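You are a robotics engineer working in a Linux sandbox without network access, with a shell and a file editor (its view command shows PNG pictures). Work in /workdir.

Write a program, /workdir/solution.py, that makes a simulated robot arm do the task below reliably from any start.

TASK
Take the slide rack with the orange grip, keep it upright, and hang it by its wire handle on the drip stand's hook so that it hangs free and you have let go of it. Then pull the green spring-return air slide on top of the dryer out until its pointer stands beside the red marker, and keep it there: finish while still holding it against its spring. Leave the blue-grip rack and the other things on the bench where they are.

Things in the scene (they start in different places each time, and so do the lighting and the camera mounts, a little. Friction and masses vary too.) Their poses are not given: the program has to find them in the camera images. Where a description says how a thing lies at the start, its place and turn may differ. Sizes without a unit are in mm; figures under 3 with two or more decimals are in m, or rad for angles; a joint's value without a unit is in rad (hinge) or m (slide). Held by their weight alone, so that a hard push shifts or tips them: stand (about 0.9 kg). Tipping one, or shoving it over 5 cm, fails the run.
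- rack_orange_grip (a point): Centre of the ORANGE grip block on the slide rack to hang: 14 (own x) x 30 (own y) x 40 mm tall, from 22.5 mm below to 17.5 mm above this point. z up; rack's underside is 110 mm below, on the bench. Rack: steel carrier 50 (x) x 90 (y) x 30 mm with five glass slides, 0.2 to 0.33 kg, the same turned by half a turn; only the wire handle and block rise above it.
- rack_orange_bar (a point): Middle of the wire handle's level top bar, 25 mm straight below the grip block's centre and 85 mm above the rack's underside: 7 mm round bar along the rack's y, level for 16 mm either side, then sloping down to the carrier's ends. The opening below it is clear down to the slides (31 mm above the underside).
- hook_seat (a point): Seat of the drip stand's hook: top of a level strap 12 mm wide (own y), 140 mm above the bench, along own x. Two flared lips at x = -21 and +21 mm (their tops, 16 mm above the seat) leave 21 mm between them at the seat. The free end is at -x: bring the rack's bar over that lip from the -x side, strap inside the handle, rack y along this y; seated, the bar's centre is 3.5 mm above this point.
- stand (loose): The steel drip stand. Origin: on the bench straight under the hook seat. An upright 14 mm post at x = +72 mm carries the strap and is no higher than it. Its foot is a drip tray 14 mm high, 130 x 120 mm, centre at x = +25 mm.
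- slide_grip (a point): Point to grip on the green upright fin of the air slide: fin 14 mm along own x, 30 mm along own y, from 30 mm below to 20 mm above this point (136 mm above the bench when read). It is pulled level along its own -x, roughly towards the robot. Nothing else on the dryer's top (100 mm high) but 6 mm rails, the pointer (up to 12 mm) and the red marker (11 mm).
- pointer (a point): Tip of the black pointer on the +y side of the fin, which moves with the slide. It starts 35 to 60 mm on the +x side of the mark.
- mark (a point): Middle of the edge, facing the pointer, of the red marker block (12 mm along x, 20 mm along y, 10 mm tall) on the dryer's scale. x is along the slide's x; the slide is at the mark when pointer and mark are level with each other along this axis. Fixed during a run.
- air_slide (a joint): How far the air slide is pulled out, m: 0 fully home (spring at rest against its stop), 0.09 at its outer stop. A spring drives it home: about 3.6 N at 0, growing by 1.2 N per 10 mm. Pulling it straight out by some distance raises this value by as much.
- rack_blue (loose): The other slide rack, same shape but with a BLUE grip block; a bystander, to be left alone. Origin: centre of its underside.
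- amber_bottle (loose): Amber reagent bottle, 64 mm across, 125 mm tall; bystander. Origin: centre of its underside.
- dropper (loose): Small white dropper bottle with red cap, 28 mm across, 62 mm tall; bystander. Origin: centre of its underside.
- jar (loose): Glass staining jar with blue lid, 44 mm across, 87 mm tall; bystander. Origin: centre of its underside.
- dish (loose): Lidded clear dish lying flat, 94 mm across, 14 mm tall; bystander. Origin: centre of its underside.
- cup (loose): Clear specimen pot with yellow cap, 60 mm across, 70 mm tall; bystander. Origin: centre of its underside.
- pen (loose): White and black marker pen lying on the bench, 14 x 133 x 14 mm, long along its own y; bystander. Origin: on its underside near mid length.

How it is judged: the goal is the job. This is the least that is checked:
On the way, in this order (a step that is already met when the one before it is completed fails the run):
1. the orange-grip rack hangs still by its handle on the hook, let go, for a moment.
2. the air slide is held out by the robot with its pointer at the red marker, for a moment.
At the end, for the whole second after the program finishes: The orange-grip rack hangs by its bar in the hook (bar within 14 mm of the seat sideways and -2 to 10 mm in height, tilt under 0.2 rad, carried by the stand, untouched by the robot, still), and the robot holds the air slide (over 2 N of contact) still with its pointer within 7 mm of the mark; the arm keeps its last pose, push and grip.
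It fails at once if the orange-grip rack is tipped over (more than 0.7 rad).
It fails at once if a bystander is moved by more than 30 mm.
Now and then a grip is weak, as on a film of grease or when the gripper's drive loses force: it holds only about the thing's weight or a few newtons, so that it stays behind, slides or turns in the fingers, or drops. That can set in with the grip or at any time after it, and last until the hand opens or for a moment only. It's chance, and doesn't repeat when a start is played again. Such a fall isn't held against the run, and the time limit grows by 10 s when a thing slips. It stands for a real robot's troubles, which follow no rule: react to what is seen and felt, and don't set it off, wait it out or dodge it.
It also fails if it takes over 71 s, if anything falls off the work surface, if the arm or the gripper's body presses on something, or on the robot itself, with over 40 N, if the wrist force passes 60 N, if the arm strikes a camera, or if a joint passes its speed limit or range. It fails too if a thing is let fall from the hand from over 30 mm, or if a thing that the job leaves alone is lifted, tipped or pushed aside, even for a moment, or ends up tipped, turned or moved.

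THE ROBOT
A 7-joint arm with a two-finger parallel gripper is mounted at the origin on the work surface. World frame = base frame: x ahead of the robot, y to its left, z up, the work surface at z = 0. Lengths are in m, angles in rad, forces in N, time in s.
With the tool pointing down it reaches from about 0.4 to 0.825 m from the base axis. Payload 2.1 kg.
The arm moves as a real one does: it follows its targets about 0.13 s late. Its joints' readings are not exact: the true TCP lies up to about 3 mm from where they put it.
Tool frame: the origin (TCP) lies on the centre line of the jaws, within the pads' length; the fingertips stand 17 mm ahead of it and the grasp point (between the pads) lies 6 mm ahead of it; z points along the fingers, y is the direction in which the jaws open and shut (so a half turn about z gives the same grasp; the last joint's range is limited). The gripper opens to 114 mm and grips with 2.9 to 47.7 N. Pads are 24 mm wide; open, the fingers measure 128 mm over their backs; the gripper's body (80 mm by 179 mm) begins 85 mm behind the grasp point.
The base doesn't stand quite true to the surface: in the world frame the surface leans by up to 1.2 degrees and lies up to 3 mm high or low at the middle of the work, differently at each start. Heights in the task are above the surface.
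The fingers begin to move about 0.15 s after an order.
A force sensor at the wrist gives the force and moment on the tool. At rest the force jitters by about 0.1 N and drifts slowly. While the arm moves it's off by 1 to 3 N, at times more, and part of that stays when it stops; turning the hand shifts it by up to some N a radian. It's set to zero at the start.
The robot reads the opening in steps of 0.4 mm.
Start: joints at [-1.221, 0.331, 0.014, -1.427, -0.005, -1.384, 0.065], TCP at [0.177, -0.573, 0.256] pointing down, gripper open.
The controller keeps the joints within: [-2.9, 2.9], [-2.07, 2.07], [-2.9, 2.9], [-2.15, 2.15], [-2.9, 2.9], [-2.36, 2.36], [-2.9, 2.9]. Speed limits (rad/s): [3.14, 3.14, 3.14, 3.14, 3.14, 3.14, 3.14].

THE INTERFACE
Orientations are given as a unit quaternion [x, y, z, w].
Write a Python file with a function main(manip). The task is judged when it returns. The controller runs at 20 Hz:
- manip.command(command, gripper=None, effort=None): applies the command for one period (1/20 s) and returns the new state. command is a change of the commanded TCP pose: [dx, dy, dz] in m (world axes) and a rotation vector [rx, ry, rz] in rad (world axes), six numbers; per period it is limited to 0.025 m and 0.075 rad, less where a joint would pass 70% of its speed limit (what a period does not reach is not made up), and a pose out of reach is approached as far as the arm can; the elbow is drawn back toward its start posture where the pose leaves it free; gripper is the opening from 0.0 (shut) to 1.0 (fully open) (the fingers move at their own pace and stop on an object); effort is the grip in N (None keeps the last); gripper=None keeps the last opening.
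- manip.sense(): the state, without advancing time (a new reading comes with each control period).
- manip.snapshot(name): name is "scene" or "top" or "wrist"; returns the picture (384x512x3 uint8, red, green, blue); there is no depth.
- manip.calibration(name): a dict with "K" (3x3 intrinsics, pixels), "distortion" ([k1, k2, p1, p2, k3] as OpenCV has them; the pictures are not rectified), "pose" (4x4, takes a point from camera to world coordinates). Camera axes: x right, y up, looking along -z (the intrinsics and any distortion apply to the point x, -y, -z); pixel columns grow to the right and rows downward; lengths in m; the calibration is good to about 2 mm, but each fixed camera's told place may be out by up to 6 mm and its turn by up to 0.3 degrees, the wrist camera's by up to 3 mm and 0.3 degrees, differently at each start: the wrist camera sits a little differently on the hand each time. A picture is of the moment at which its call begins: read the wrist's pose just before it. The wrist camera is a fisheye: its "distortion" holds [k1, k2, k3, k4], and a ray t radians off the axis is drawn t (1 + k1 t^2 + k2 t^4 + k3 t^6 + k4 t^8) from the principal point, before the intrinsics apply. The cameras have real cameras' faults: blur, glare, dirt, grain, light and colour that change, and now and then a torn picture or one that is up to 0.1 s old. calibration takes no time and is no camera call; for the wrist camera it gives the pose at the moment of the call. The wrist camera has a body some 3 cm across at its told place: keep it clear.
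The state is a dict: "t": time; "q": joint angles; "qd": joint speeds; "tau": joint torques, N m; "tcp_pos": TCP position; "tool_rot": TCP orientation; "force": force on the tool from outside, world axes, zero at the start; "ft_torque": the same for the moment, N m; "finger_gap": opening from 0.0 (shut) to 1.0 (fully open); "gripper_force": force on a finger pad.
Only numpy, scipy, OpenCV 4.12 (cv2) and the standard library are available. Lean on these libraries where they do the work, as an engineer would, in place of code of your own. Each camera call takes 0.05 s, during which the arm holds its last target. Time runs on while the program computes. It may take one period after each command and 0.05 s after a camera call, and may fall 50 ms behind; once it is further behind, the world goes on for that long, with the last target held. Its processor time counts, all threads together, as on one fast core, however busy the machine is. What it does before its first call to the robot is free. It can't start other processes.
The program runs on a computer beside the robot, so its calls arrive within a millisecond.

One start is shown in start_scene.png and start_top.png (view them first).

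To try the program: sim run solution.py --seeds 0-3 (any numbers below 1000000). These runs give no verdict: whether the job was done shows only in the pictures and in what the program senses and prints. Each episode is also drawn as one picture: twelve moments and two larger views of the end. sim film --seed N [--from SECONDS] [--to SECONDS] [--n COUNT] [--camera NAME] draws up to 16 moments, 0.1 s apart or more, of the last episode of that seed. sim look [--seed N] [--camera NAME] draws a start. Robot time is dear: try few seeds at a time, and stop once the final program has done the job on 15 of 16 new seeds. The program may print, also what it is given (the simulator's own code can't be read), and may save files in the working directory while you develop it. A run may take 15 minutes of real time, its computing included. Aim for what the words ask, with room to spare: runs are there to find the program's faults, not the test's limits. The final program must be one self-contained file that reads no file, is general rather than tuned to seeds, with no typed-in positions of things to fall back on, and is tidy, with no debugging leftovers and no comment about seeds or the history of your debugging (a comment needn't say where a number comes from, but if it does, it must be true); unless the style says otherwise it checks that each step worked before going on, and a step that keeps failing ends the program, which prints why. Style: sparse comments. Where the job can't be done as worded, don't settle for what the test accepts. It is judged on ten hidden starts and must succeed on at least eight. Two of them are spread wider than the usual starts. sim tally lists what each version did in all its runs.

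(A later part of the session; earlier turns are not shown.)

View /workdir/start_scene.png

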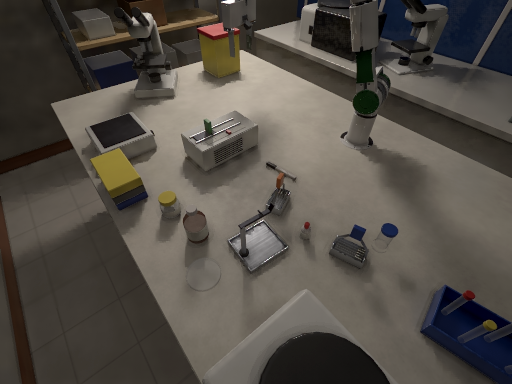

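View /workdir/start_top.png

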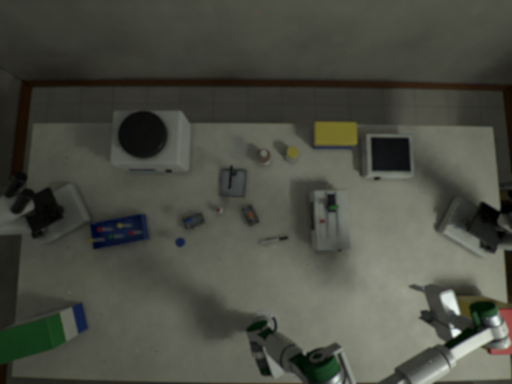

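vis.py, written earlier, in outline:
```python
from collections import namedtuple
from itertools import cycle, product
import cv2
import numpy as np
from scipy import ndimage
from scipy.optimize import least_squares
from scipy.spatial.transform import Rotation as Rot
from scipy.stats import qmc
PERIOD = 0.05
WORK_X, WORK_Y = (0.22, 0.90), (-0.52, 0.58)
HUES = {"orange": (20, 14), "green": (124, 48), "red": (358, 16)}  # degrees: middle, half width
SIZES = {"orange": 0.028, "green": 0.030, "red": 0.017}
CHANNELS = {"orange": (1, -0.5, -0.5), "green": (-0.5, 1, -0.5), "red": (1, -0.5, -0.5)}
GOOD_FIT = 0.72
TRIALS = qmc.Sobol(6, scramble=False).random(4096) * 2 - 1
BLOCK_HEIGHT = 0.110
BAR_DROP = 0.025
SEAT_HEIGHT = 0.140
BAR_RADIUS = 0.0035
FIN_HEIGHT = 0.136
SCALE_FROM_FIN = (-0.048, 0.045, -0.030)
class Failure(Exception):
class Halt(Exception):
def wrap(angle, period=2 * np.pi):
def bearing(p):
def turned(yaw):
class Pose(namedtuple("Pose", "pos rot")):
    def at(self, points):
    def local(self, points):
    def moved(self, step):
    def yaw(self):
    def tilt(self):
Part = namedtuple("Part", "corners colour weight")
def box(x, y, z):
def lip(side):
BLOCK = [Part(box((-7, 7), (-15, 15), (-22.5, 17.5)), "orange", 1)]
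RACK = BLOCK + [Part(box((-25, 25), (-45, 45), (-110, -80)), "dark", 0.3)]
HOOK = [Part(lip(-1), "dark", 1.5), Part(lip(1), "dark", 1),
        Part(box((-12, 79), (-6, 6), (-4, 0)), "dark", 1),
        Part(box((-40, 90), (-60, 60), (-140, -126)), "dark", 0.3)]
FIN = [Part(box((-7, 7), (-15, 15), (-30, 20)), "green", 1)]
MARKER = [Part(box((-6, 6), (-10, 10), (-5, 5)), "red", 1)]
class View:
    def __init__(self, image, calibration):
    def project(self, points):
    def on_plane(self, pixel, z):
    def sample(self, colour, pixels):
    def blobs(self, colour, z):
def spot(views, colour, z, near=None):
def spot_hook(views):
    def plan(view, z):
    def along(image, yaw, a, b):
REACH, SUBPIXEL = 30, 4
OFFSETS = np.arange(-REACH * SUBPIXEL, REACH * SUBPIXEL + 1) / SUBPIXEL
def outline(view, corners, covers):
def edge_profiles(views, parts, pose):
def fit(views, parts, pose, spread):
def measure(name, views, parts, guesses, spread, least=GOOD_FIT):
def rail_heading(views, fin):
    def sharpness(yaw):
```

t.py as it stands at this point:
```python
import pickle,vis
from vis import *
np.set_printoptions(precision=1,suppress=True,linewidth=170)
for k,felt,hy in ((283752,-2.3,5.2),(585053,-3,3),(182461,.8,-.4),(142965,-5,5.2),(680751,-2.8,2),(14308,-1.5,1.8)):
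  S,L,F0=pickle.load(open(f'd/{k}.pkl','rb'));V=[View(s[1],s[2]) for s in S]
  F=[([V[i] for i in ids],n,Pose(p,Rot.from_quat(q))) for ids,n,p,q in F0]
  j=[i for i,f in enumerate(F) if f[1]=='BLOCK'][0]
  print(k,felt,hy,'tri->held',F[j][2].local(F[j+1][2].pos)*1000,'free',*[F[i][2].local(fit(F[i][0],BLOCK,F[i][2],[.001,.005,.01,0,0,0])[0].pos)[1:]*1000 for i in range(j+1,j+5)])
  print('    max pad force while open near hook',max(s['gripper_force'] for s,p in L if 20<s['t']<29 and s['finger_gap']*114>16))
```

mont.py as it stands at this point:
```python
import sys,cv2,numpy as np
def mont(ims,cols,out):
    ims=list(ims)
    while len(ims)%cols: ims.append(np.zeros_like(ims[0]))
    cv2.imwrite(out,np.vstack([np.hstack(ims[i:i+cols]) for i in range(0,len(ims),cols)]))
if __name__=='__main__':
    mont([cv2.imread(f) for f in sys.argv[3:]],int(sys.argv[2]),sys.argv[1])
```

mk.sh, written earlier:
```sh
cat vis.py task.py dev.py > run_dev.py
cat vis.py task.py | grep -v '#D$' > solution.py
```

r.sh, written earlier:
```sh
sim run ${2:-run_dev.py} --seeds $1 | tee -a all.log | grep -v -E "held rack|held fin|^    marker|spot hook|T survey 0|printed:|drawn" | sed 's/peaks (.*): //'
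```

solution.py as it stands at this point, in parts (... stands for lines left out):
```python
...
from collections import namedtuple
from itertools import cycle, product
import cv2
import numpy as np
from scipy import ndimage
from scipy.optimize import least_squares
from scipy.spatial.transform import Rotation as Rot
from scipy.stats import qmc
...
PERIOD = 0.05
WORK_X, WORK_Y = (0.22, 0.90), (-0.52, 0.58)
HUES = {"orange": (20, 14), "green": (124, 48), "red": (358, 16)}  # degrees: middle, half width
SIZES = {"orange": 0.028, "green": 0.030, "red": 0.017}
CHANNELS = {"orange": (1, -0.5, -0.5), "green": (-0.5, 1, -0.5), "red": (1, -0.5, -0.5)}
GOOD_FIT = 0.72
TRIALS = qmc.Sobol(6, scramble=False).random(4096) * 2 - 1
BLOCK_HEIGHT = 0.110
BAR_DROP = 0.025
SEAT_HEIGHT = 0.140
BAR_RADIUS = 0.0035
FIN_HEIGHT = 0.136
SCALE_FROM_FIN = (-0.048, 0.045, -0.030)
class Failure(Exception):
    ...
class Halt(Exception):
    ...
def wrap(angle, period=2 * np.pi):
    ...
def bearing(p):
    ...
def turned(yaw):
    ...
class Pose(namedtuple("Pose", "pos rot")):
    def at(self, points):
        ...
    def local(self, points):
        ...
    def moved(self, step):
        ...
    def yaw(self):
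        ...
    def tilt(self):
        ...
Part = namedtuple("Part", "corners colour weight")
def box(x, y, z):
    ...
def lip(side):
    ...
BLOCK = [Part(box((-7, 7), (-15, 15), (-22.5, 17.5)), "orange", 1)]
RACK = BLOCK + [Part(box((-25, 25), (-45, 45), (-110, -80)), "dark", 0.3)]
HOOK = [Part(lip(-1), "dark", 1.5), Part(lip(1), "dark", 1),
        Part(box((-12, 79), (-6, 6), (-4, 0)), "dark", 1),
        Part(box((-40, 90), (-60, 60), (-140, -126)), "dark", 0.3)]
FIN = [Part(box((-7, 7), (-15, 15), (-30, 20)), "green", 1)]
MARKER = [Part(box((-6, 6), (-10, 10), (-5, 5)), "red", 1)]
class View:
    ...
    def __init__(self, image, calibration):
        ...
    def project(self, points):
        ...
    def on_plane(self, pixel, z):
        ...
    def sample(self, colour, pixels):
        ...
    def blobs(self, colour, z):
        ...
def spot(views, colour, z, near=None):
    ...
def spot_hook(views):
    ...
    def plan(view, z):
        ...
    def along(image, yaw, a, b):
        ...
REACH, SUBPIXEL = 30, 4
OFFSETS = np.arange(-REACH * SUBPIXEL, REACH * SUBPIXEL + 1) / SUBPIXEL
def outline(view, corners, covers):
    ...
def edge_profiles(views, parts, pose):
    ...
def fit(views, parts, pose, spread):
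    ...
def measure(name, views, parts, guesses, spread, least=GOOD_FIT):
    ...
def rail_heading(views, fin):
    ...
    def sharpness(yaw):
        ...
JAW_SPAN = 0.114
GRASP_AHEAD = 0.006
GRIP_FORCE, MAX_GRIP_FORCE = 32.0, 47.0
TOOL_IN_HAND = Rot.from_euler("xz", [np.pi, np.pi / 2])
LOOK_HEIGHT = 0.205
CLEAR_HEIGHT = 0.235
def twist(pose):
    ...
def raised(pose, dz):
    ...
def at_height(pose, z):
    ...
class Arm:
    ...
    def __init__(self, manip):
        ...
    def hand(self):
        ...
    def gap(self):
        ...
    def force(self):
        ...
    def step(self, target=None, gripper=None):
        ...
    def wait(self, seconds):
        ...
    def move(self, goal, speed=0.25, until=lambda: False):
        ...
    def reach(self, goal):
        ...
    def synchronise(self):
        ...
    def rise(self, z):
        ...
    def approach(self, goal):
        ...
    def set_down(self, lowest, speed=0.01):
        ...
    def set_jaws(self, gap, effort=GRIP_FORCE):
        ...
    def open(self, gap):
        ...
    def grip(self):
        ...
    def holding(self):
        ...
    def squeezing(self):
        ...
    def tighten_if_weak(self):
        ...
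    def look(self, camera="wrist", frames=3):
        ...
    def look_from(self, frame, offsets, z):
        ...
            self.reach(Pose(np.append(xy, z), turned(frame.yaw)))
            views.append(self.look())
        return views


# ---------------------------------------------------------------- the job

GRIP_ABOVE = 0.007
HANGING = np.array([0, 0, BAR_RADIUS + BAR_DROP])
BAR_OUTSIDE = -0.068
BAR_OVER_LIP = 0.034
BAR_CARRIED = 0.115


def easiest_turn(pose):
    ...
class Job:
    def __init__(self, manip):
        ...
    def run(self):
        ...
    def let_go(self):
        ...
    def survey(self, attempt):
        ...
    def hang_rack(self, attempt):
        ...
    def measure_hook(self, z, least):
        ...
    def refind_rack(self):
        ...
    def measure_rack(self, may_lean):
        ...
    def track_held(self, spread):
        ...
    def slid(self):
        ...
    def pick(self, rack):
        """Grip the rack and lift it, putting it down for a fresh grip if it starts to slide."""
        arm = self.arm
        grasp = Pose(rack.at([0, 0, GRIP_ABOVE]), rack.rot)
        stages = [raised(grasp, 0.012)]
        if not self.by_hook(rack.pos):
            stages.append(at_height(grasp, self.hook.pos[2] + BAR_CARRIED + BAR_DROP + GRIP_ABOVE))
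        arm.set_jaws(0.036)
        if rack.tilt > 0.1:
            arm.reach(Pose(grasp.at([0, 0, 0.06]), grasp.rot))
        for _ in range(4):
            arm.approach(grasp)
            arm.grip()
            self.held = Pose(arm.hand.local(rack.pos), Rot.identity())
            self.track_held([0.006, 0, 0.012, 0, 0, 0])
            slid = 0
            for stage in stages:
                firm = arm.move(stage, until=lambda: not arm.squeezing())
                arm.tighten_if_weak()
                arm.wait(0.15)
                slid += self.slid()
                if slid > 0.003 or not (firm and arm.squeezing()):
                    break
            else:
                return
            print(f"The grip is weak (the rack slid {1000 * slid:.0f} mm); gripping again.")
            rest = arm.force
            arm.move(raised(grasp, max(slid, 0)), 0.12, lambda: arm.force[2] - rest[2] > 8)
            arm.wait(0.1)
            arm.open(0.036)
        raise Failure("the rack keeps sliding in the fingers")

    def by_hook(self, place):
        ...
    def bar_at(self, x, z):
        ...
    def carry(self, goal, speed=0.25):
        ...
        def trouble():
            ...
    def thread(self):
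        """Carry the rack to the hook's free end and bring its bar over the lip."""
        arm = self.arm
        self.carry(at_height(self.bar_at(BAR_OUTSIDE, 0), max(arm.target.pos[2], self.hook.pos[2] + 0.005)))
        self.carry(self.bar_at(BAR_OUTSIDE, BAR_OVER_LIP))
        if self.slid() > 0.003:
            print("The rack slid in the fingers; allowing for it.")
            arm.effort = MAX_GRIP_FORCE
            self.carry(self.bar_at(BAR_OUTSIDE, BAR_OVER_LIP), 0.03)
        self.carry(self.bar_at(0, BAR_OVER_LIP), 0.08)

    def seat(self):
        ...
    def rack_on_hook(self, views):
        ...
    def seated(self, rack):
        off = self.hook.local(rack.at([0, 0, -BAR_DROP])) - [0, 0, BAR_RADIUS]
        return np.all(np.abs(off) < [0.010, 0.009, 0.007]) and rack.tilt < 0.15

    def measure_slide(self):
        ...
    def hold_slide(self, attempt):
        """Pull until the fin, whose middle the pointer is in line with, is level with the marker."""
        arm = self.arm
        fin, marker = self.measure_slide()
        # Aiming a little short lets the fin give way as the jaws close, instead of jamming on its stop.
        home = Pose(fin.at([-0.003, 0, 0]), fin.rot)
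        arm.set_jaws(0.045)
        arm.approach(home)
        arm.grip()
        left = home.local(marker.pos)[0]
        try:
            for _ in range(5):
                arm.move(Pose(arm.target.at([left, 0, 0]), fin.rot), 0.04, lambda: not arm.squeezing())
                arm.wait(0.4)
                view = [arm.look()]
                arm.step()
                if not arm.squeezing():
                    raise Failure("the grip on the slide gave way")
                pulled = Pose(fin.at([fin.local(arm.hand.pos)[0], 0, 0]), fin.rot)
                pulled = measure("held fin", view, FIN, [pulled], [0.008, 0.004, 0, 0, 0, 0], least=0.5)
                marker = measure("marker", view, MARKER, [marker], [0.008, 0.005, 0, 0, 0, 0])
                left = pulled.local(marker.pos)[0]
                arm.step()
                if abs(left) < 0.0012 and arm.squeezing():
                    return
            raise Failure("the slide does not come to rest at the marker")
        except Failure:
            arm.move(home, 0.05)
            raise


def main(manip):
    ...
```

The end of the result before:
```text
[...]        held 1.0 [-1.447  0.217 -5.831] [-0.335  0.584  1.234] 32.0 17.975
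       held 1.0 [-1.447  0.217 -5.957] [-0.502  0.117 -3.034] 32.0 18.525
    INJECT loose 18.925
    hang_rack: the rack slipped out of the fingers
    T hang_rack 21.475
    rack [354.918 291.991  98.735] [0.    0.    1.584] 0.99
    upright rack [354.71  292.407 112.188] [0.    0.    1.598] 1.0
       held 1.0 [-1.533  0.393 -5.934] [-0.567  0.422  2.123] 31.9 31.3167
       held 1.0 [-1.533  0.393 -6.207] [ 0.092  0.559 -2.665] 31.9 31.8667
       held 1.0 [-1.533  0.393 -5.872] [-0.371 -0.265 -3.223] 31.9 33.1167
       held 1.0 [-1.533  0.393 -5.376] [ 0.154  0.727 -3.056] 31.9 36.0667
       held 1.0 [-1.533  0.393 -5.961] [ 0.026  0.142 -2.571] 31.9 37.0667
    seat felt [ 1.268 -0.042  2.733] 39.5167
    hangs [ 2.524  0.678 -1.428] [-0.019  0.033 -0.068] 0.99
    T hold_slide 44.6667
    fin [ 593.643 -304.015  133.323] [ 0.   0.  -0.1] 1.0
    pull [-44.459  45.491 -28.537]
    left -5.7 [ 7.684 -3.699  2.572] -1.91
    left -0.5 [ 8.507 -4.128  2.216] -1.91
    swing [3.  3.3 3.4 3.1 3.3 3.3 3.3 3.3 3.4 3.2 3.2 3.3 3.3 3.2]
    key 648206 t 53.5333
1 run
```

```bash
cd /workdir; cat > t.py <<'E'
import pickle
from vis import *
S,L=pickle.load(open('d/a1.pkl','rb'));V=[View(x[1],x[2]) for x in S]
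for z in (.1,.13,.16,.19,.22): print(z,V[1].on_plane((307,290),z).round(3),V[0].on_plane((183,174),z).round(3),V[7].on_plane((305,37),z).round(3),V[7].on_plane((447,65),z).round(3))
print(V[9].on_plane((366,186),0),V[7].on_plane((305,61),0))
E
python3 t.py; python3 - <<'E'
s=open('task.py').read()
def rep(a,b):
    global s
    assert s.count(a)==1,(a,s.count(a))
    s=s.replace(a,b)
rep('''        off = self.hook.local(rack.at([0, 0, -BAR_DROP])) - [0, 0, BAR_RADIUS]
        return np.all(np.abs(off) < [0.010, 0.009, 0.007]) and rack.tilt < 0.15''','''        x, y, z = self.hook.local(rack.at([0, 0, -BAR_DROP]))
        print(f"The bar is seen {1000 * np.hypot(x, y):.1f} mm sideways of the seat, tilted {rack.tilt:.2f} rad.")
        return abs(x) < 0.010 and abs(y) < 0.008 and abs(z) < 0.010 and rack.tilt < 0.15''')
rep('''arm.squeezing():
                    return
''','''arm.squeezing():
                    print(f"The slide is held {1000 * abs(left):.1f} mm from the marker.")
                    return
''')
open('task.py','w').write(s)
E
sh mk.sh; (cat run_dev.py; cat <<'E'
_s=Job.seated;N=[0]
def seated(self,r):
    N[0]+=1
    return _s(self,r) and N[0]>2
Job.seated=seated
E
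) > inj_d.py; sh r.sh 120 inj_d.py
```

```text
0.1 [0.683 0.344 0.1  ] [0.698 0.375 0.1  ] [0.686 0.349 0.1  ] [1.023 0.511 0.1  ]
0.13 [0.696 0.35  0.13 ] [0.692 0.366 0.13 ] [0.683 0.328 0.13 ] [0.983 0.473 0.13 ]
0.16 [0.709 0.356 0.16 ] [0.686 0.358 0.16 ] [0.68  0.307 0.16 ] [0.943 0.434 0.16 ]
0.19 [0.722 0.361 0.19 ] [0.68 0.35 0.19] [0.677 0.287 0.19 ] [0.903 0.396 0.19 ]
0.22 [0.736 0.367 0.22 ] [0.673 0.341 0.22 ] [0.674 0.266 0.22 ] [0.863 0.357 0.22 ]
[0.71776386 0.33693073 0.        ] [0.70856242 0.35578529 0.        ]
seed 120: ran (56.8 s, 1.1 s of it while the program computed)
  {'wrist_N': 9.14, 'joint_speed': 0.45}
    T hang_rack 3.45
    hook [640.21  -56.152 133.83 ] [0.    0.    0.091] 0.96
    hook [640.045 -56.096 134.129] [0.025 0.014 0.085] 0.98
    rack [561.776 442.43  104.105] [0.    0.    0.965] 0.94
    upright rack [562.266 441.553  98.152] [0.    0.    0.913] 1.0
       held 0.97 [-1.392  0.094 -4.763] [ 0.236 -0.473  2.641] 31.8 17.5333
       held 0.98 [-1.392  0.094 -4.706] [-0.006 -0.737 -2.789] 31.8 18.0833
       held 0.98 [-1.392  0.094 -4.975] [ 0.063 -0.56  -2.257] 31.8 19.3333
       held 1.0 [-1.392  0.094 -3.18 ] [-1.275 -0.078 -3.036] 31.8 22.2333
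       held 0.99 [-1.392  0.094 -4.191] [-0.576 -0.405 -1.857] 31.8 23.2333
    seat felt [2.139 1.02  3.755] 25.5833
    resync [ 1.765  4.246 -0.064]
    hangs [ 2.968  0.828 -2.004] [-0.034  0.002 -0.005] 1.0
    The bar is seen 2.9 mm sideways of the seat, tilted 0.03 rad.
    hang_rack: the rack is not hanging in the hook's seat
    T hang_rack 31.9333
    hook [639.812 -56.664 135.426] [0.    0.    0.091] 0.84
    hook [639.777 -56.556 135.95 ] [0.023 0.02  0.083] 0.86
    hangs [ 3.346  1.206 -4.046] [-0.016 -0.002  0.007] 0.96
    The bar is seen 3.5 mm sideways of the seat, tilted 0.02 rad.
       held 0.99 [-0.651  0.12  -5.708] [-0.286 -0.527  1.079] 31.9 38.7
       held 0.95 [-0.651  0.12  -5.59 ] [ 0.264 -0.666 -1.665] 31.9 39.25
       held 0.97 [-0.651  0.12  -3.451] [ 0.264 -0.666 -1.665] 31.9 39.25
    seat felt [ 0.697 -0.301  3.067] 41.55
    hangs [ 0.718  0.248 -3.001] [-0.043  0.01  -0.012] 0.99
    The bar is seen 1.0 mm sideways of the seat, tilted 0.04 rad.
    T hold_slide 46.7
    fin [ 569.814 -294.515  132.039] [ 0.     0.    -0.056] 0.96
    pull [-35.933  45.396 -27.85 ]
    left -3.3 [ 7.382 -4.656  1.841] -1.95
    left -0.4 [ 7.856 -4.675  1.887] -1.95
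    The slide is held 0.4 mm from the marker.
    swing [0.7 1.1 1.3 1.  0.9 1.2 1.1 1.1 1.2 1.1 1.1 1.2 1.2 1.2]
    key 582842 t 55.4167
1 run
```

```bash
cd /workdir; sed -i 's/slid > 0.003/slid > SLIP_LIMIT/; s/self.slid() > 0.003/self.slid() > SLIP_LIMIT/; s/^GRIP_ABOVE = 0.007/GRIP_ABOVE = 0.007  # keeps the fingertips above the hook'"'"'s lips\nSLIP_LIMIT = 0.004/' task.py; sh mk.sh; grep -n -E "#D|LOG|SHOTS|FITS|SWING|seed" solution.py; sed -n '1,45p;215,470p' solution.py
```

```bash
cd /workdir; sim run solution.py --seeds 1000-1007 | sed 's/peaks (.*): //' | grep -v printed:
```

```text
"""Hang the orange-grip rack on the drip stand, then hold the dryer's air slide at its red marker.

Things are found roughly by a vote between the three cameras, then measured by fitting
their outlines to close wrist pictures. Lengths are in m, angles in rad, forces in N.
"""
from collections import namedtuple
from itertools import cycle, product

import cv2
import numpy as np
from scipy import ndimage
from scipy.optimize import least_squares
from scipy.spatial.transform import Rotation as Rot
from scipy.stats import qmc

cv2.setNumThreads(1)

PERIOD = 0.05
WORK_X, WORK_Y = (0.22, 0.90), (-0.52, 0.58)
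HUES = {"orange": (20, 14), "green": (124, 48), "red": (358, 16)}  # degrees: middle, half width
SIZES = {"orange": 0.028, "green": 0.030, "red": 0.017}
CHANNELS = {"orange": (1, -0.5, -0.5), "green": (-0.5, 1, -0.5), "red": (1, -0.5, -0.5)}
GOOD_FIT = 0.72
TRIALS = qmc.Sobol(6, scramble=False).random(4096) * 2 - 1

BLOCK_HEIGHT = 0.110
BAR_DROP = 0.025
SEAT_HEIGHT = 0.140
BAR_RADIUS = 0.0035
FIN_HEIGHT = 0.136
SCALE_FROM_FIN = (-0.048, 0.045, -0.030)


class Failure(Exception):
    """A step did not work; it is safe to let go and try again."""


class Halt(Exception):
    """A step did not work, and letting go would drop the rack."""


def wrap(angle, period=2 * np.pi):
    return (angle + period / 2) % period - period / 2


    normals = (view.project(points + tangents) - pixels)[:, ::-1] * [1, -1]
    normals /= np.linalg.norm(normals, axis=1, keepdims=True)
    free = [all(cv2.pointPolygonTest(cover, p, False) < 0 for cover in covers) for p in (pixels + normals).tolist()]
    return points[free], normals[free]


def edge_profiles(views, parts, pose):
    """For each outline point: the edge strength along its normal, its shift per change of pose, and its weight."""
    rows = []
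    for view in views:
        hulls = [cv2.convexHull(view.project(pose.at(part.corners))) for part in parts]
        for k, part in enumerate(parts):
            points, normals = outline(view, pose.at(part.corners), hulls[:k])
            if not len(points):
                continue
            pixels = view.project(points)
            values = view.sample(part.colour, pixels[:, None] + OFFSETS[:, None] * normals[:, None])
            fall = -SUBPIXEL * ndimage.gaussian_filter1d(values, 0.7 * SUBPIXEL, order=1)
            local = pose.local(points)
            nudged = view.project([pose.moved(step).at(local) for step in np.eye(6) * 1e-3])
            shift = ((nudged - pixels) * normals).sum(axis=2).T / 1e-3
            contrast = np.clip(0.5 * np.median(fall.max(axis=1)), 0.025, 0.12)
            rows.append((fall / (np.abs(fall) + contrast), shift, np.full(len(points), part.weight)))
    if not rows:
        raise Failure("the thing to be measured is out of view")
    return [np.concatenate(column) for column in zip(*rows)]


def fit(views, parts, pose, spread):
    """Fit a pose, looking within spread (own axes: three shifts, three turns).

    Returns the pose and the share of the outline that lies on an edge.
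    """
    spread = np.array(spread, float)
    for scale in (1, 0.35):
        edges, shift, weight = edge_profiles(views, parts, pose)
        wide = ndimage.maximum_filter1d(edges, int(3 * scale * SUBPIXEL) | 1)
        wide = ndimage.gaussian_filter1d(wide, scale * SUBPIXEL)
        steps = TRIALS[:int(len(TRIALS) * scale)] * spread * scale
        index = np.clip((steps @ shift.T + REACH) * SUBPIXEL, 0, len(OFFSETS) - 1).astype(int)
        pose = pose.moved(steps[(wide[np.arange(len(wide)), index] @ weight).argmax()])
    for window in (2.5, 1.5):
        edges, shift, weight = edge_profiles(views, parts, pose)
        peaks = np.where(edges == ndimage.maximum_filter1d(edges, 3), edges, 0) * np.exp(-0.5 * (OFFSETS / window) ** 2)
        offset, trust = OFFSETS[peaks.argmax(axis=1)], peaks.max(axis=1)
        gain = np.sqrt(trust * weight)
        A, b = np.vstack([shift * spread * gain[:, None], np.eye(6)]), np.r_[offset * gain, np.zeros(6)]
        solution = least_squares(lambda x: A @ x - b, np.zeros(6), lambda x: A.copy(), loss="soft_l1", f_scale=0.3)
        pose = pose.moved(solution.x * spread)
    return pose, np.average(np.minimum(trust / 0.3, 1), weights=weight)


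def measure(name, views, parts, guesses, spread, least=GOOD_FIT):
    pose, quality = max((fit(views, parts, guess, spread) for guess in guesses), key=lambda result: result[1])
    if quality < least:
        raise Failure(f"the {name} cannot be made out")
    return pose


def rail_heading(views, fin):
    """The heading along which the dryer's top, with its rails, shows the sharpest stripes."""
    strip = np.stack(np.meshgrid(np.arange(-0.10, 0.06, 0.005), np.arange(-0.032, 0.032, 0.001), [-0.031]), -1)[:, :, 0]

    def sharpness(yaw):
        points = fin + strip @ turned(yaw).as_matrix().T
        return sum(np.sum(np.diff(view.sample("dark", view.project(points)).mean(axis=1)) ** 2) for view in views)

    rough = max(np.arange(-0.9, 0.9, 0.04), key=sharpness)
    return max(rough + np.arange(-0.04, 0.04, 0.004), key=sharpness)


# ---------------------------------------------------------------- moving

JAW_SPAN = 0.114
GRASP_AHEAD = 0.006
GRIP_FORCE, MAX_GRIP_FORCE = 32.0, 47.0
TOOL_IN_HAND = Rot.from_euler("xz", [np.pi, np.pi / 2])
LOOK_HEIGHT = 0.205
CLEAR_HEIGHT = 0.235


def twist(pose):
    """Roughly how far the last joint is from the middle of its range with the hand at this pose."""
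    return wrap(pose.yaw + np.pi / 2 - bearing(pose.pos))


def raised(pose, dz):
    return Pose(pose.pos + [0, 0, dz], pose.rot)


def at_height(pose, z):
    return raised(pose, z - pose.pos[2])


class Arm:
    """Works in the hand's frame: origin at the grasp point, x across the jaws, y towards the camera, z up."""

    def __init__(self, manip):
        self.manip = manip
        self.state = manip.sense()
        self.target = self.hand
        self.effort = GRIP_FORCE

    @property
    def hand(self):
        tool = Pose(np.array(self.state["tcp_pos"]), Rot.from_quat(self.state["tool_rot"]))
        return Pose(tool.at([0, 0, GRASP_AHEAD]), tool.rot * TOOL_IN_HAND.inv())

    @property
    def gap(self):
        return self.state["finger_gap"] * JAW_SPAN

    @property
    def force(self):
        return np.array(self.state["force"])

    def step(self, target=None, gripper=None):
        target = target or self.target
        change = np.r_[target.pos - self.target.pos, (target.rot * self.target.rot.inv()).as_rotvec()]
        self.state = self.manip.command(change, gripper=gripper, effort=self.effort)
        self.target = target

    def wait(self, seconds):
        """Hold still; returns the mean force felt."""
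        forces = []
        for _ in range(round(seconds / PERIOD)):
            self.step()
            forces.append(self.force)
        return np.mean(forces, axis=0)

    def move(self, goal, speed=0.25, until=lambda: False):
        """Minimum-jerk straight move; returns False if `until` cut it short."""
        start = self.target
        length = np.linalg.norm(goal.pos - start.pos)
        spin = twist(goal) - twist(start)
        turn = spin + bearing(goal.pos) - bearing(start.pos)
        lean_a, lean_b = ((turned(-p.yaw) * p.rot).as_rotvec() for p in (start, goal))
        angle = max(abs(turn), 0.7 * abs(spin)) + np.linalg.norm(lean_b - lean_a)
        seconds = max(length / speed, np.sqrt(6 * length), angle / 0.75, np.sqrt(angle), 0.15)
        for u in np.linspace(0, 1, int(seconds / PERIOD) + 2)[1:]:
            s = u ** 3 * (10 - 15 * u + 6 * u ** 2)
            self.step(Pose(start.pos + s * (goal.pos - start.pos),
                           turned(start.yaw + s * turn) * Rot.from_rotvec(lean_a + s * (lean_b - lean_a))))
            if until():
                return False
        return True

    def reach(self, goal):
        """Move through free space and make up for what the controller left undone."""
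        self.move(goal)
        self.wait(0.3)
        if np.linalg.norm(self.hand.pos - goal.pos) > 0.003 or (self.hand.rot * goal.rot.inv()).magnitude() > 0.015:
            self.synchronise()
            self.move(goal)
            self.wait(0.25)

    def synchronise(self):
        """Take the controller's target to be the pose about which the hand is settling."""
        places = []
        for _ in range(12):
            self.step()
            places.append(self.hand.pos)
        self.target = Pose(np.mean(places, axis=0), self.hand.rot)

    def rise(self, z):
        if self.target.pos[2] < z - 0.002:
            self.move(at_height(self.target, z))

    def approach(self, goal):
        """Lower the open hand around something, backing off if it meets an obstacle."""
        start, rest = self.target, self.force
        if not self.move(goal, 0.08, lambda: np.linalg.norm(self.force - rest) > 9):
            self.move(start)
            raise Failure("the fingers met an obstacle")
        self.wait(0.15)

    def set_down(self, lowest, speed=0.01):
        """Lower until the load is felt to rest on something, then ease off; False if nothing is felt."""
        self.wait(0.15)
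        rest = self.wait(0.2)
        while self.target.pos[2] > lowest:
            self.step(raised(self.target, -speed * PERIOD))
            if self.force[2] - rest[2] > 2.5 and self.wait(0.1)[2] - rest[2] > 2.5:
                self.step(at_height(self.target, self.hand.pos[2] - 0.0003))
                self.wait(0.15)
                return True
        return False

    def set_jaws(self, gap, effort=GRIP_FORCE):
        self.effort = effort
        self.step(gripper=gap / JAW_SPAN)

    def open(self, gap):
        self.set_jaws(gap)
        for _ in range(40):
            self.step()
            if self.gap > gap - 0.002:
                return
        raise Failure("the jaws do not open")

    def grip(self):
        """Close gently on a 14 mm block, then squeeze."""
        self.set_jaws(0, 10.0)
        for _ in range(30):
            self.step()
            if self.gap < 0.016:
                break
        self.set_jaws(0)
        self.wait(0.35)
        if not self.holding():
            raise Failure(f"the jaws closed to {1000 * self.gap:.0f} mm, not on the block")

    def holding(self):
        return 0.010 < self.gap < 0.017 and self.state["gripper_force"] > 0.3

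    def squeezing(self):
        return self.holding() and self.state["gripper_force"] > 0.88 * GRIP_FORCE

    def tighten_if_weak(self):
        if not self.squeezing():
            self.effort = MAX_GRIP_FORCE

    def look(self, camera="wrist", frames=3):
        calibration = self.manip.calibration(camera)
        pictures = [self.manip.snapshot(camera) for _ in range(frames)]
        return View(np.mean(pictures, axis=0, dtype=np.float32), calibration)

    def look_from(self, frame, offsets, z):
        """Wrist views with the hand at height z and at level offsets from a frame."""
        views = []
        for dx, dy in offsets:
            xy = frame.at([dx, dy, 0])[:2]
            xy *= np.clip(np.linalg.norm(xy), 0.37, 0.79) / np.linalg.norm(xy)
            self.reach(Pose(np.append(xy, z), turned(frame.yaw)))
            views.append(self.look())
        return views


# ---------------------------------------------------------------- the job

GRIP_ABOVE = 0.007  # keeps the fingertips above the hook's lips
SLIP_LIMIT = 0.004
HANGING = np.array([0, 0, BAR_RADIUS + BAR_DROP])
BAR_OUTSIDE = -0.068
BAR_OVER_LIP = 0.034
BAR_CARRIED = 0.115


def easiest_turn(pose):
    """Of a rack's two equivalent frames, the one that asks less of the wrist."""
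    return min(pose, Pose(pose.pos, pose.rot * turned(np.pi)), key=lambda p: abs(twist(p) - 1.0))


class Job:
    def __init__(self, manip):
        self.arm = Arm(manip)
```

```text
seed 1000: ran (39.68 s, 0.78 s of it while the program computed)
  {'wrist_N': 10.83, 'joint_speed': 0.44}
    The bar is seen 0.8 mm sideways of the seat, tilted 0.04 rad.
    The slide is held 0.4 mm from the marker.
    Done: the rack hangs on the hook and the slide is held at the marker.
seed 1001: ran (41.32 s, 0.72 s of it while the program computed)
  {'wrist_N': 11.18, 'joint_speed': 0.45}
    The bar is seen 1.8 mm sideways of the seat, tilted 0.04 rad.
    The slide is held 0.1 mm from the marker.
    Done: the rack hangs on the hook and the slide is held at the marker.
seed 1002: ran (39.81 s, 0.71 s of it while the program computed)
  {'wrist_N': 8.96, 'joint_speed': 0.64}
    The bar is seen 1.8 mm sideways of the seat, tilted 0.05 rad.
    The slide is held 0.4 mm from the marker.
    Done: the rack hangs on the hook and the slide is held at the marker.
seed 1003: ran (38.29 s, 0.64 s of it while the program computed)
  {'wrist_N': 9.34, 'joint_speed': 0.37}
    The bar is seen 0.9 mm sideways of the seat, tilted 0.03 rad.
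    The slide is held 0.5 mm from the marker.
    Done: the rack hangs on the hook and the slide is held at the marker.
seed 1004: ran (41.22 s, 0.97 s of it while the program computed)
  {'wrist_N': 12.15, 'joint_speed': 0.52}
    The bar is seen 1.4 mm sideways of the seat, tilted 0.03 rad.
    The slide is held 0.6 mm from the marker.
    Done: the rack hangs on the hook and the slide is held at the marker.
seed 1005: ran (38.33 s, 0.68 s of it while the program computed)
  {'wrist_N': 9.87, 'joint_speed': 0.53}
    The bar is seen 1.5 mm sideways of the seat, tilted 0.02 rad.
    The slide is held 0.5 mm from the marker.
    Done: the rack hangs on the hook and the slide is held at the marker.
seed 1006: ran (39.53 s, 0.68 s of it while the program computed)
  {'wrist_N': 10.97, 'joint_speed': 0.46}
    The bar is seen 1.2 mm sideways of the seat, tilted 0.02 rad.
    The slide is held 0.0 mm from the marker.
    Done: the rack hangs on the hook and the slide is held at the marker.
seed 1007: ran (38.62 s, 0.72 s of it while the program computed)
  {'wrist_N': 11.21, 'joint_speed': 0.39}
    The bar is seen 0.8 mm sideways of the seat, tilted 0.05 rad.
    The slide is held 0.3 mm from the marker.
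    Done: the rack hangs on the hook and the slide is held at the marker.
seed 1000 drawn, picture: /workdir/pics/film_30_1000.png
seed 1001 drawn, picture: /workdir/pics/film_30_1001.png
seed 1002 drawn, picture: /workdir/pics/film_30_1002.png
seed 1003 drawn, picture: /workdir/pics/film_30_1003.png
seed 1004 drawn, picture: /workdir/pics/film_30_1004.png
seed 1005 drawn, picture: /workdir/pics/film_30_1005.png
seed 1006 drawn, picture: /workdir/pics/film_30_1006.png
seed 1007 drawn, picture: /workdir/pics/film_30_1007.png
8 run
```

```bash
cd /workdir; sim run solution.py --seeds 1008-1015 | sed 's/peaks (.*): //' | grep -v -E "printed:|drawn"; sim tally; cat > t.py <<'E'
import cv2,glob,numpy as np
from mont import mont
a=[];b=[]
for s in range(1000,1016):
    im=cv2.imread(glob.glob(f'pics/film_*_{s}.png')[0])
    f=im[0:225,0:300][55:190,70:270];l=im[450:675,900:1200][55:190,70:270]
    a+=[cv2.resize(x,None,fx=2,fy=2,interpolation=cv2.INTER_CUBIC) for x in (l,np.clip(cv2.absdiff(f,l).astype(int)*3,0,255).astype(np.uint8))]
    b.append(cv2.resize(im[865:945,250:350],None,fx=3.5,fy=3.5,interpolation=cv2.INTER_CUBIC))
mont(a,4,'m1.png');mont(b,4,'m2.png')
E
python3 t.py
```

View /workdir/m1.png

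View /workdir/m2.png

```text
seed 1008: ran (39.5 s, 0.6 s of it while the program computed)
  {'wrist_N': 11.7, 'joint_speed': 0.39}
    The bar is seen 1.9 mm sideways of the seat, tilted 0.05 rad.
    The slide is held 0.0 mm from the marker.
    Done: the rack hangs on the hook and the slide is held at the marker.
seed 1009: ran (41.43 s, 0.62 s of it while the program computed)
  {'wrist_N': 13.4, 'joint_speed': 0.46}
    The bar is seen 2.1 mm sideways of the seat, tilted 0.05 rad.
    The slide is held 0.3 mm from the marker.
    Done: the rack hangs on the hook and the slide is held at the marker.
seed 1010: ran (40.54 s, 0.74 s of it while the program computed)
  {'wrist_N': 12.85, 'joint_speed': 0.38}
    The bar is seen 1.2 mm sideways of the seat, tilted 0.03 rad.
    The slide is held 0.6 mm from the marker.
    Done: the rack hangs on the hook and the slide is held at the marker.
seed 1011: ran (40.01 s, 0.71 s of it while the program computed)
  {'wrist_N': 9.54, 'joint_speed': 0.48}
    The bar is seen 1.8 mm sideways of the seat, tilted 0.04 rad.
    The slide is held 0.6 mm from the marker.
    Done: the rack hangs on the hook and the slide is held at the marker.
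seed 1012: ran (39.09 s, 0.59 s of it while the program computed)
  {'wrist_N': 8.6, 'joint_speed': 0.62}
    The bar is seen 1.1 mm sideways of the seat, tilted 0.04 rad.
    The slide is held 1.0 mm from the marker.
    Done: the rack hangs on the hook and the slide is held at the marker.
seed 1013: ran (39.39 s, 0.69 s of it while the program computed)
  {'wrist_N': 9.77, 'joint_speed': 0.45}
    The bar is seen 2.4 mm sideways of the seat, tilted 0.03 rad.
    The slide is held 0.3 mm from the marker.
    Done: the rack hangs on the hook and the slide is held at the marker.
seed 1014: ran (42.92 s, 0.72 s of it while the program computed)
  {'wrist_N': 11.48, 'joint_speed': 0.67}
    The bar is seen 1.4 mm sideways of the seat, tilted 0.04 rad.
    The slide is held 0.6 mm from the marker.
    Done: the rack hangs on the hook and the slide is held at the marker.
seed 1015: ran (38.58 s, 0.62 s of it while the program computed)
  {'wrist_N': 11.66, 'joint_speed': 0.47}
    The bar is seen 1.2 mm sideways of the seat, tilted 0.03 rad.
    The slide is held 1.0 mm from the marker.
    Done: the rack hangs on the hook and the slide is held at the marker.
8 run
version 1, p0.py: 1 runs, on seeds 1; peak wrist force 0 N, highest fall 0 mm, largest shift of a thing to be left alone 0 mm
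version 2, p1.py: 3 runs, on seeds 1-3; peak wrist force 2 N, highest fall 0 mm, largest shift of a thing to be left alone 0 mm
version 3, run_dev.py: 2 runs, on seeds 1-2; peak wrist force 13 N, highest fall 0 mm, largest shift of a thing to be left alone 0 mm
version 4, run_dev.py: 4 runs, on seeds 1,109,116,123; peak wrist force 13 N, highest fall 0 mm, largest shift of a thing to be left alone 0 mm
version 5, run_dev.py: 6 runs, on seeds 200-205; peak wrist force 13 N, highest fall 0 mm, largest shift of a thing to be left alone 0 mm
version 6, inj_a.py: 1 runs, on seeds 203; peak wrist force 10 N, highest fall 0 mm, largest shift of a thing to be left alone 0 mm
version 7, inj_b.py: 1 runs, on seeds 204; peak wrist force 3 N, highest fall 135 mm, largest shift of a thing to be left alone 0 mm
version 8, inj_c.py: 1 runs, on seeds 205; peak wrist force 7 N, highest fall 51 mm, largest shift of a thing to be left alone 0 mm
version 9, inj_b.py: 1 runs, on seeds 206; peak wrist force 10 N, highest fall 4 mm, largest shift of a thing to be left alone 0 mm
version 10, inj_c.py: 1 runs, on seeds 207; peak wrist force 11 N, highest fall 29 mm, largest shift of a thing to be left alone 0 mm
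version 11, inj_d.py: 1 runs, on seeds 120; peak wrist force 9 N, highest fall 0 mm, largest shift of a thing to be left alone 0 mm
version 12, solution.py as it stands: 16 runs, on seeds 1000-1015; peak wrist force 13 N, highest fall 0 mm, largest shift of a thing to be left alone 0 mm
```

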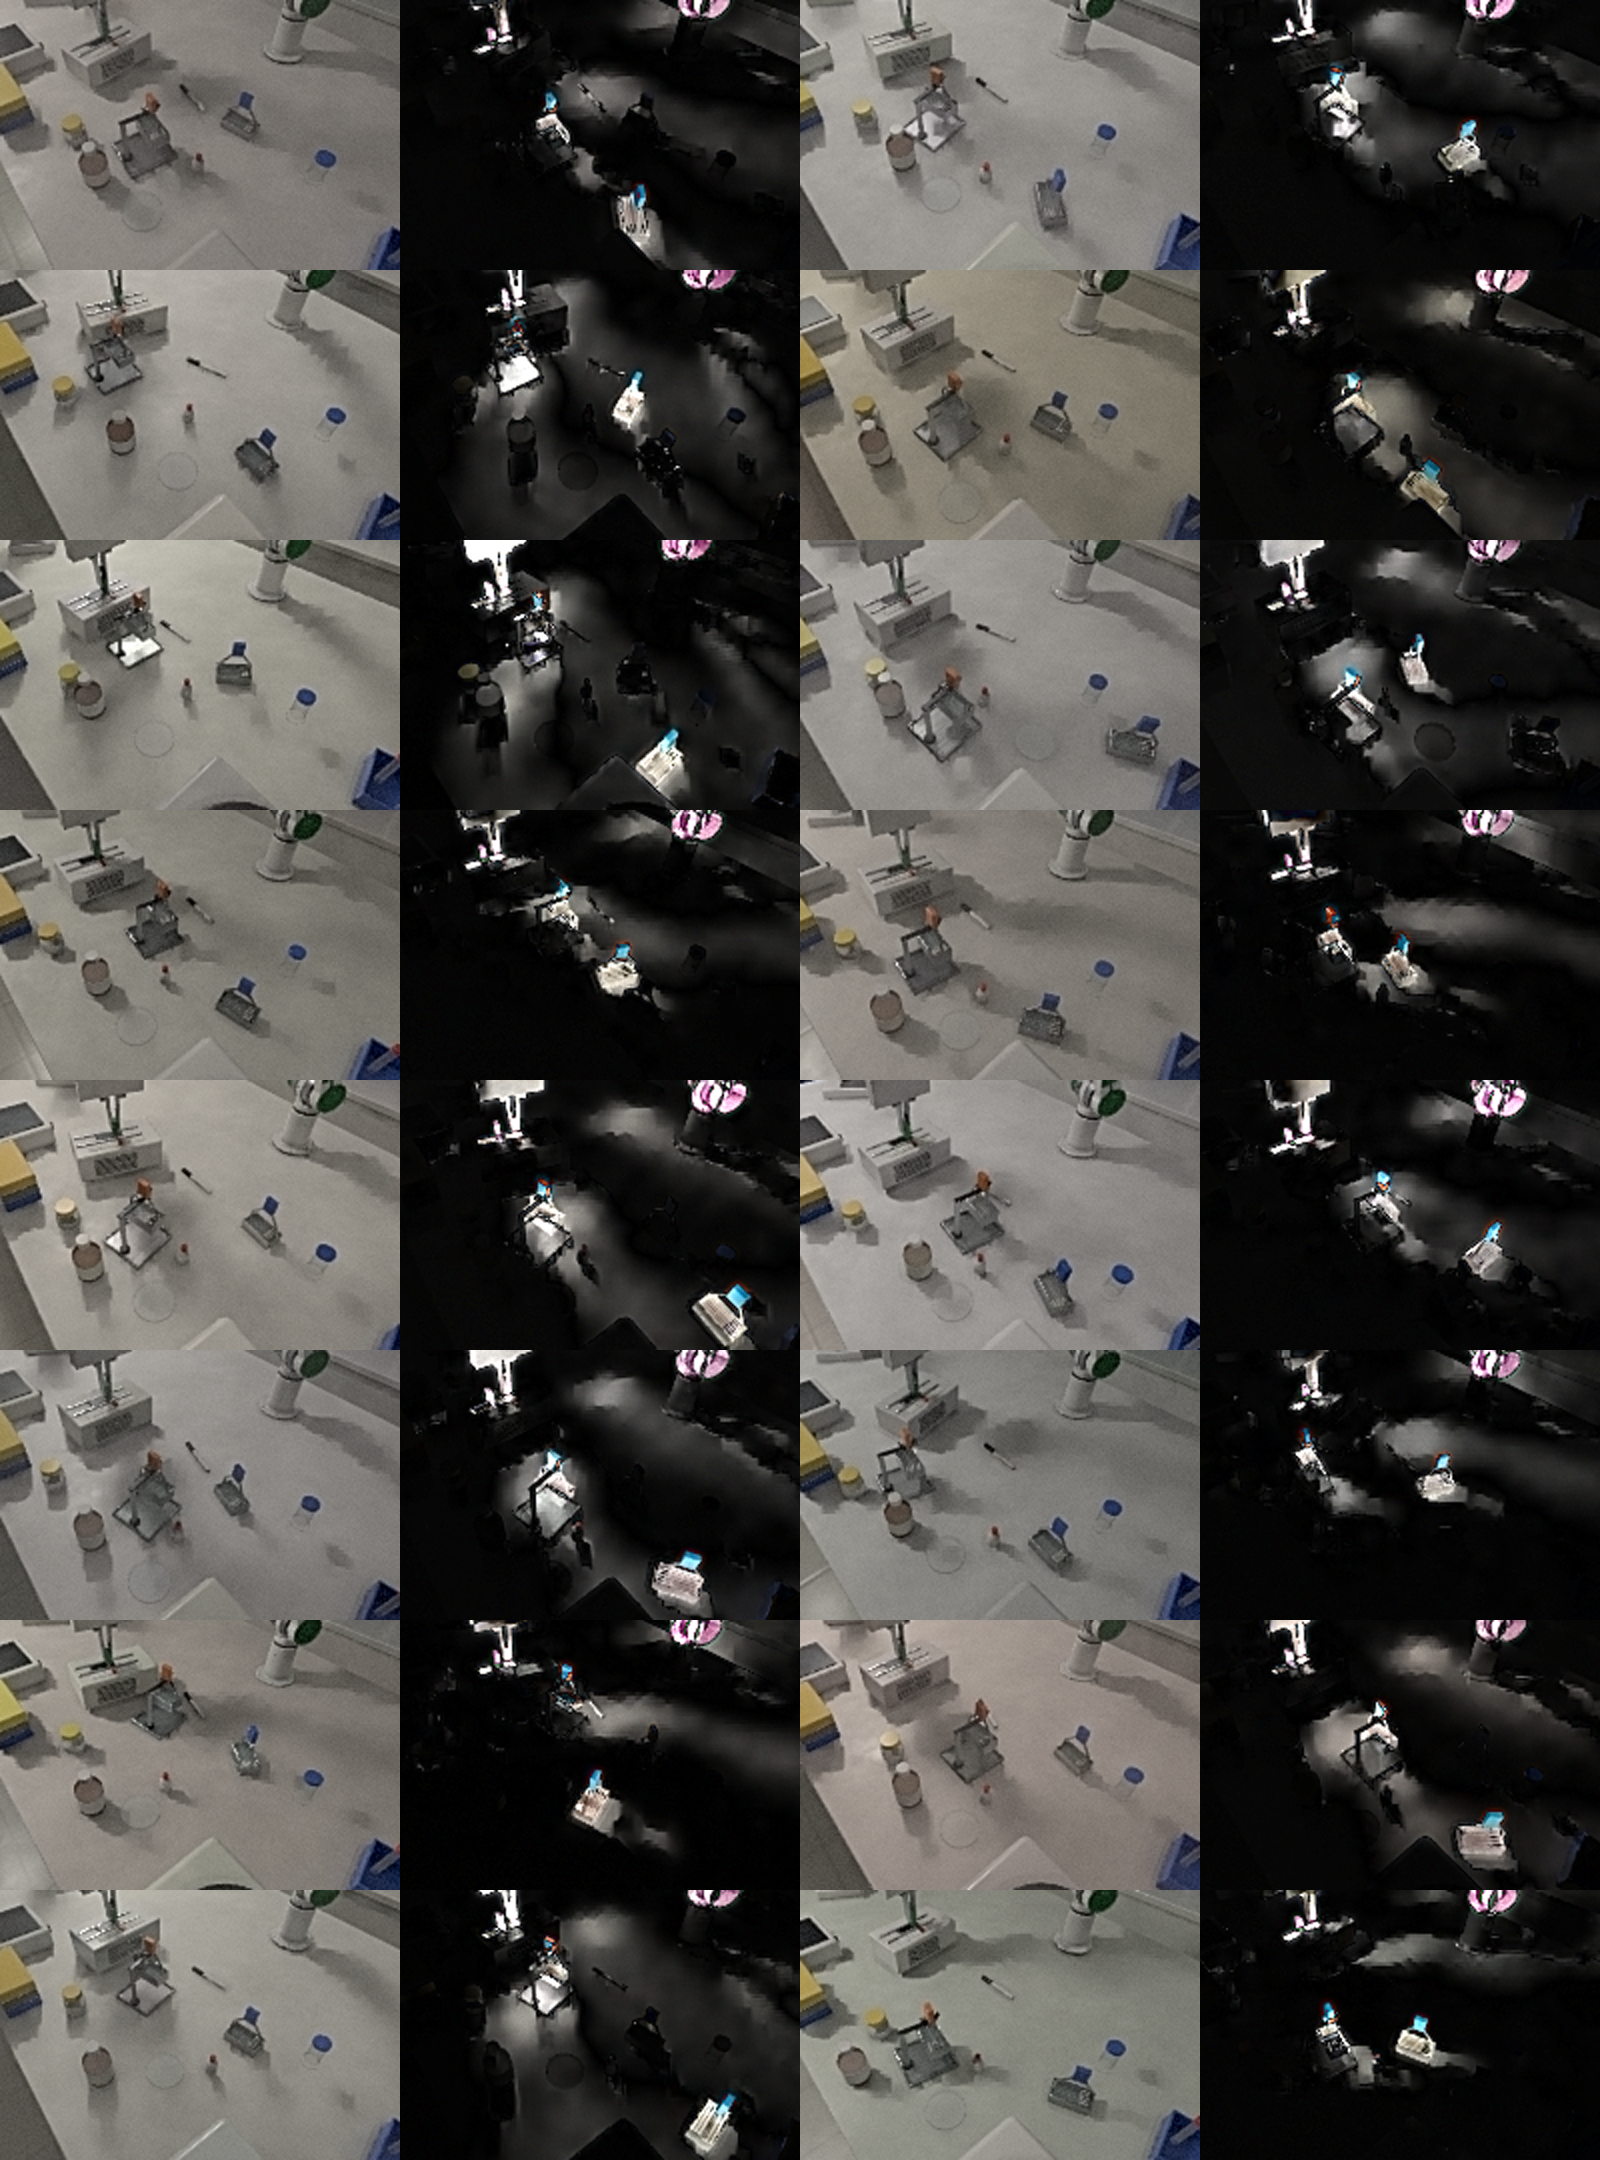

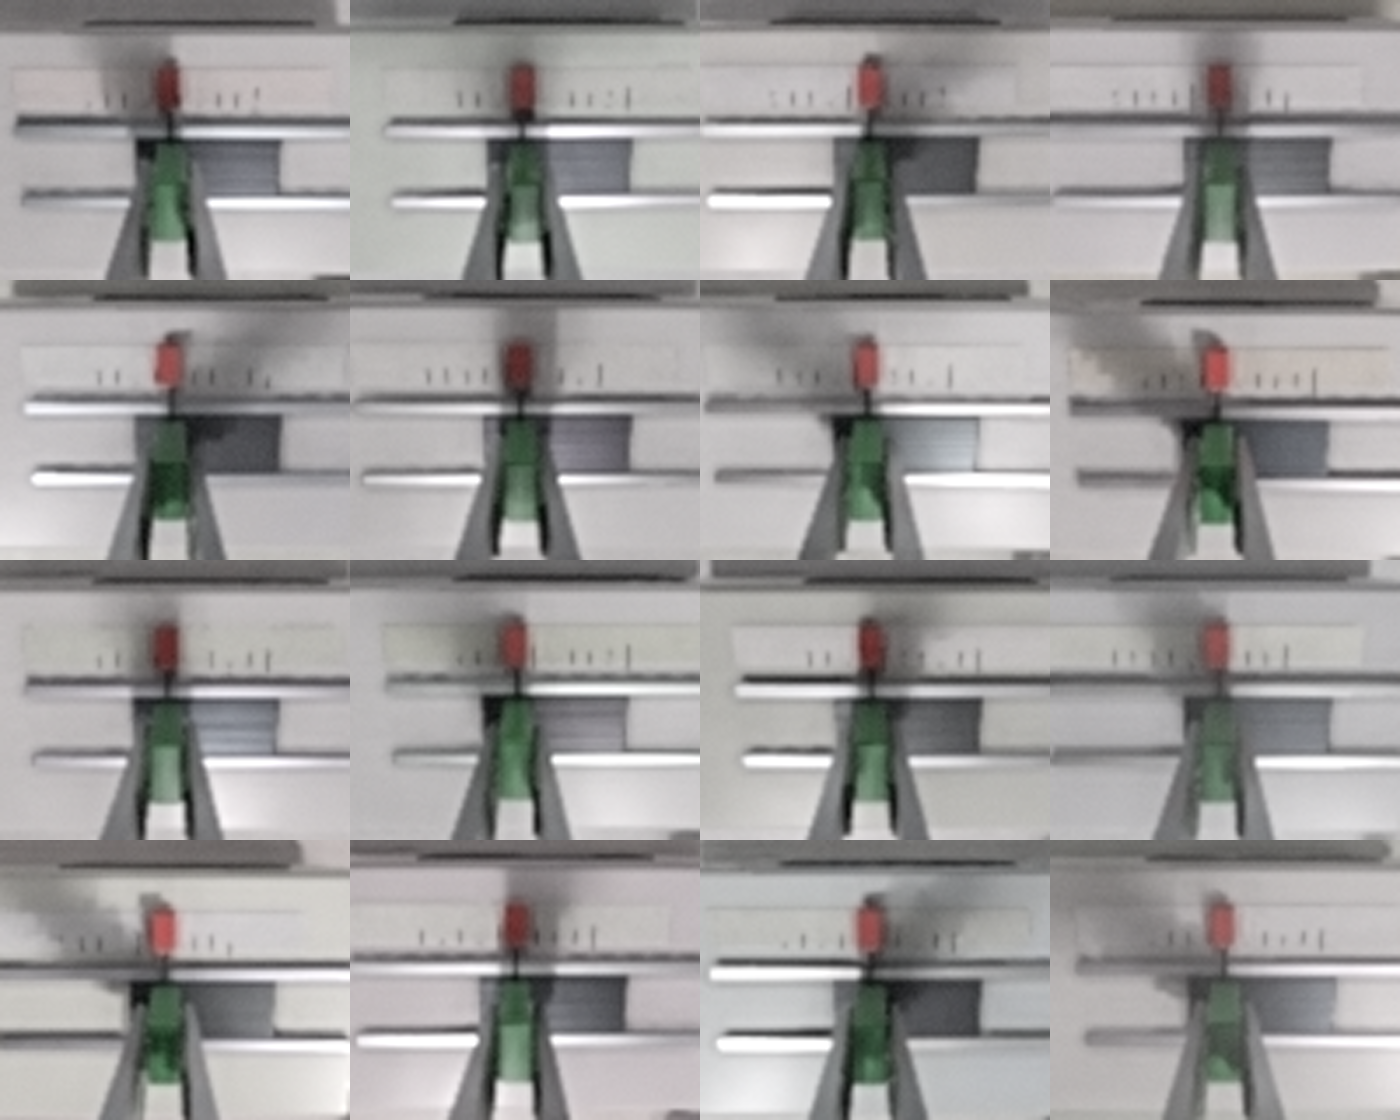

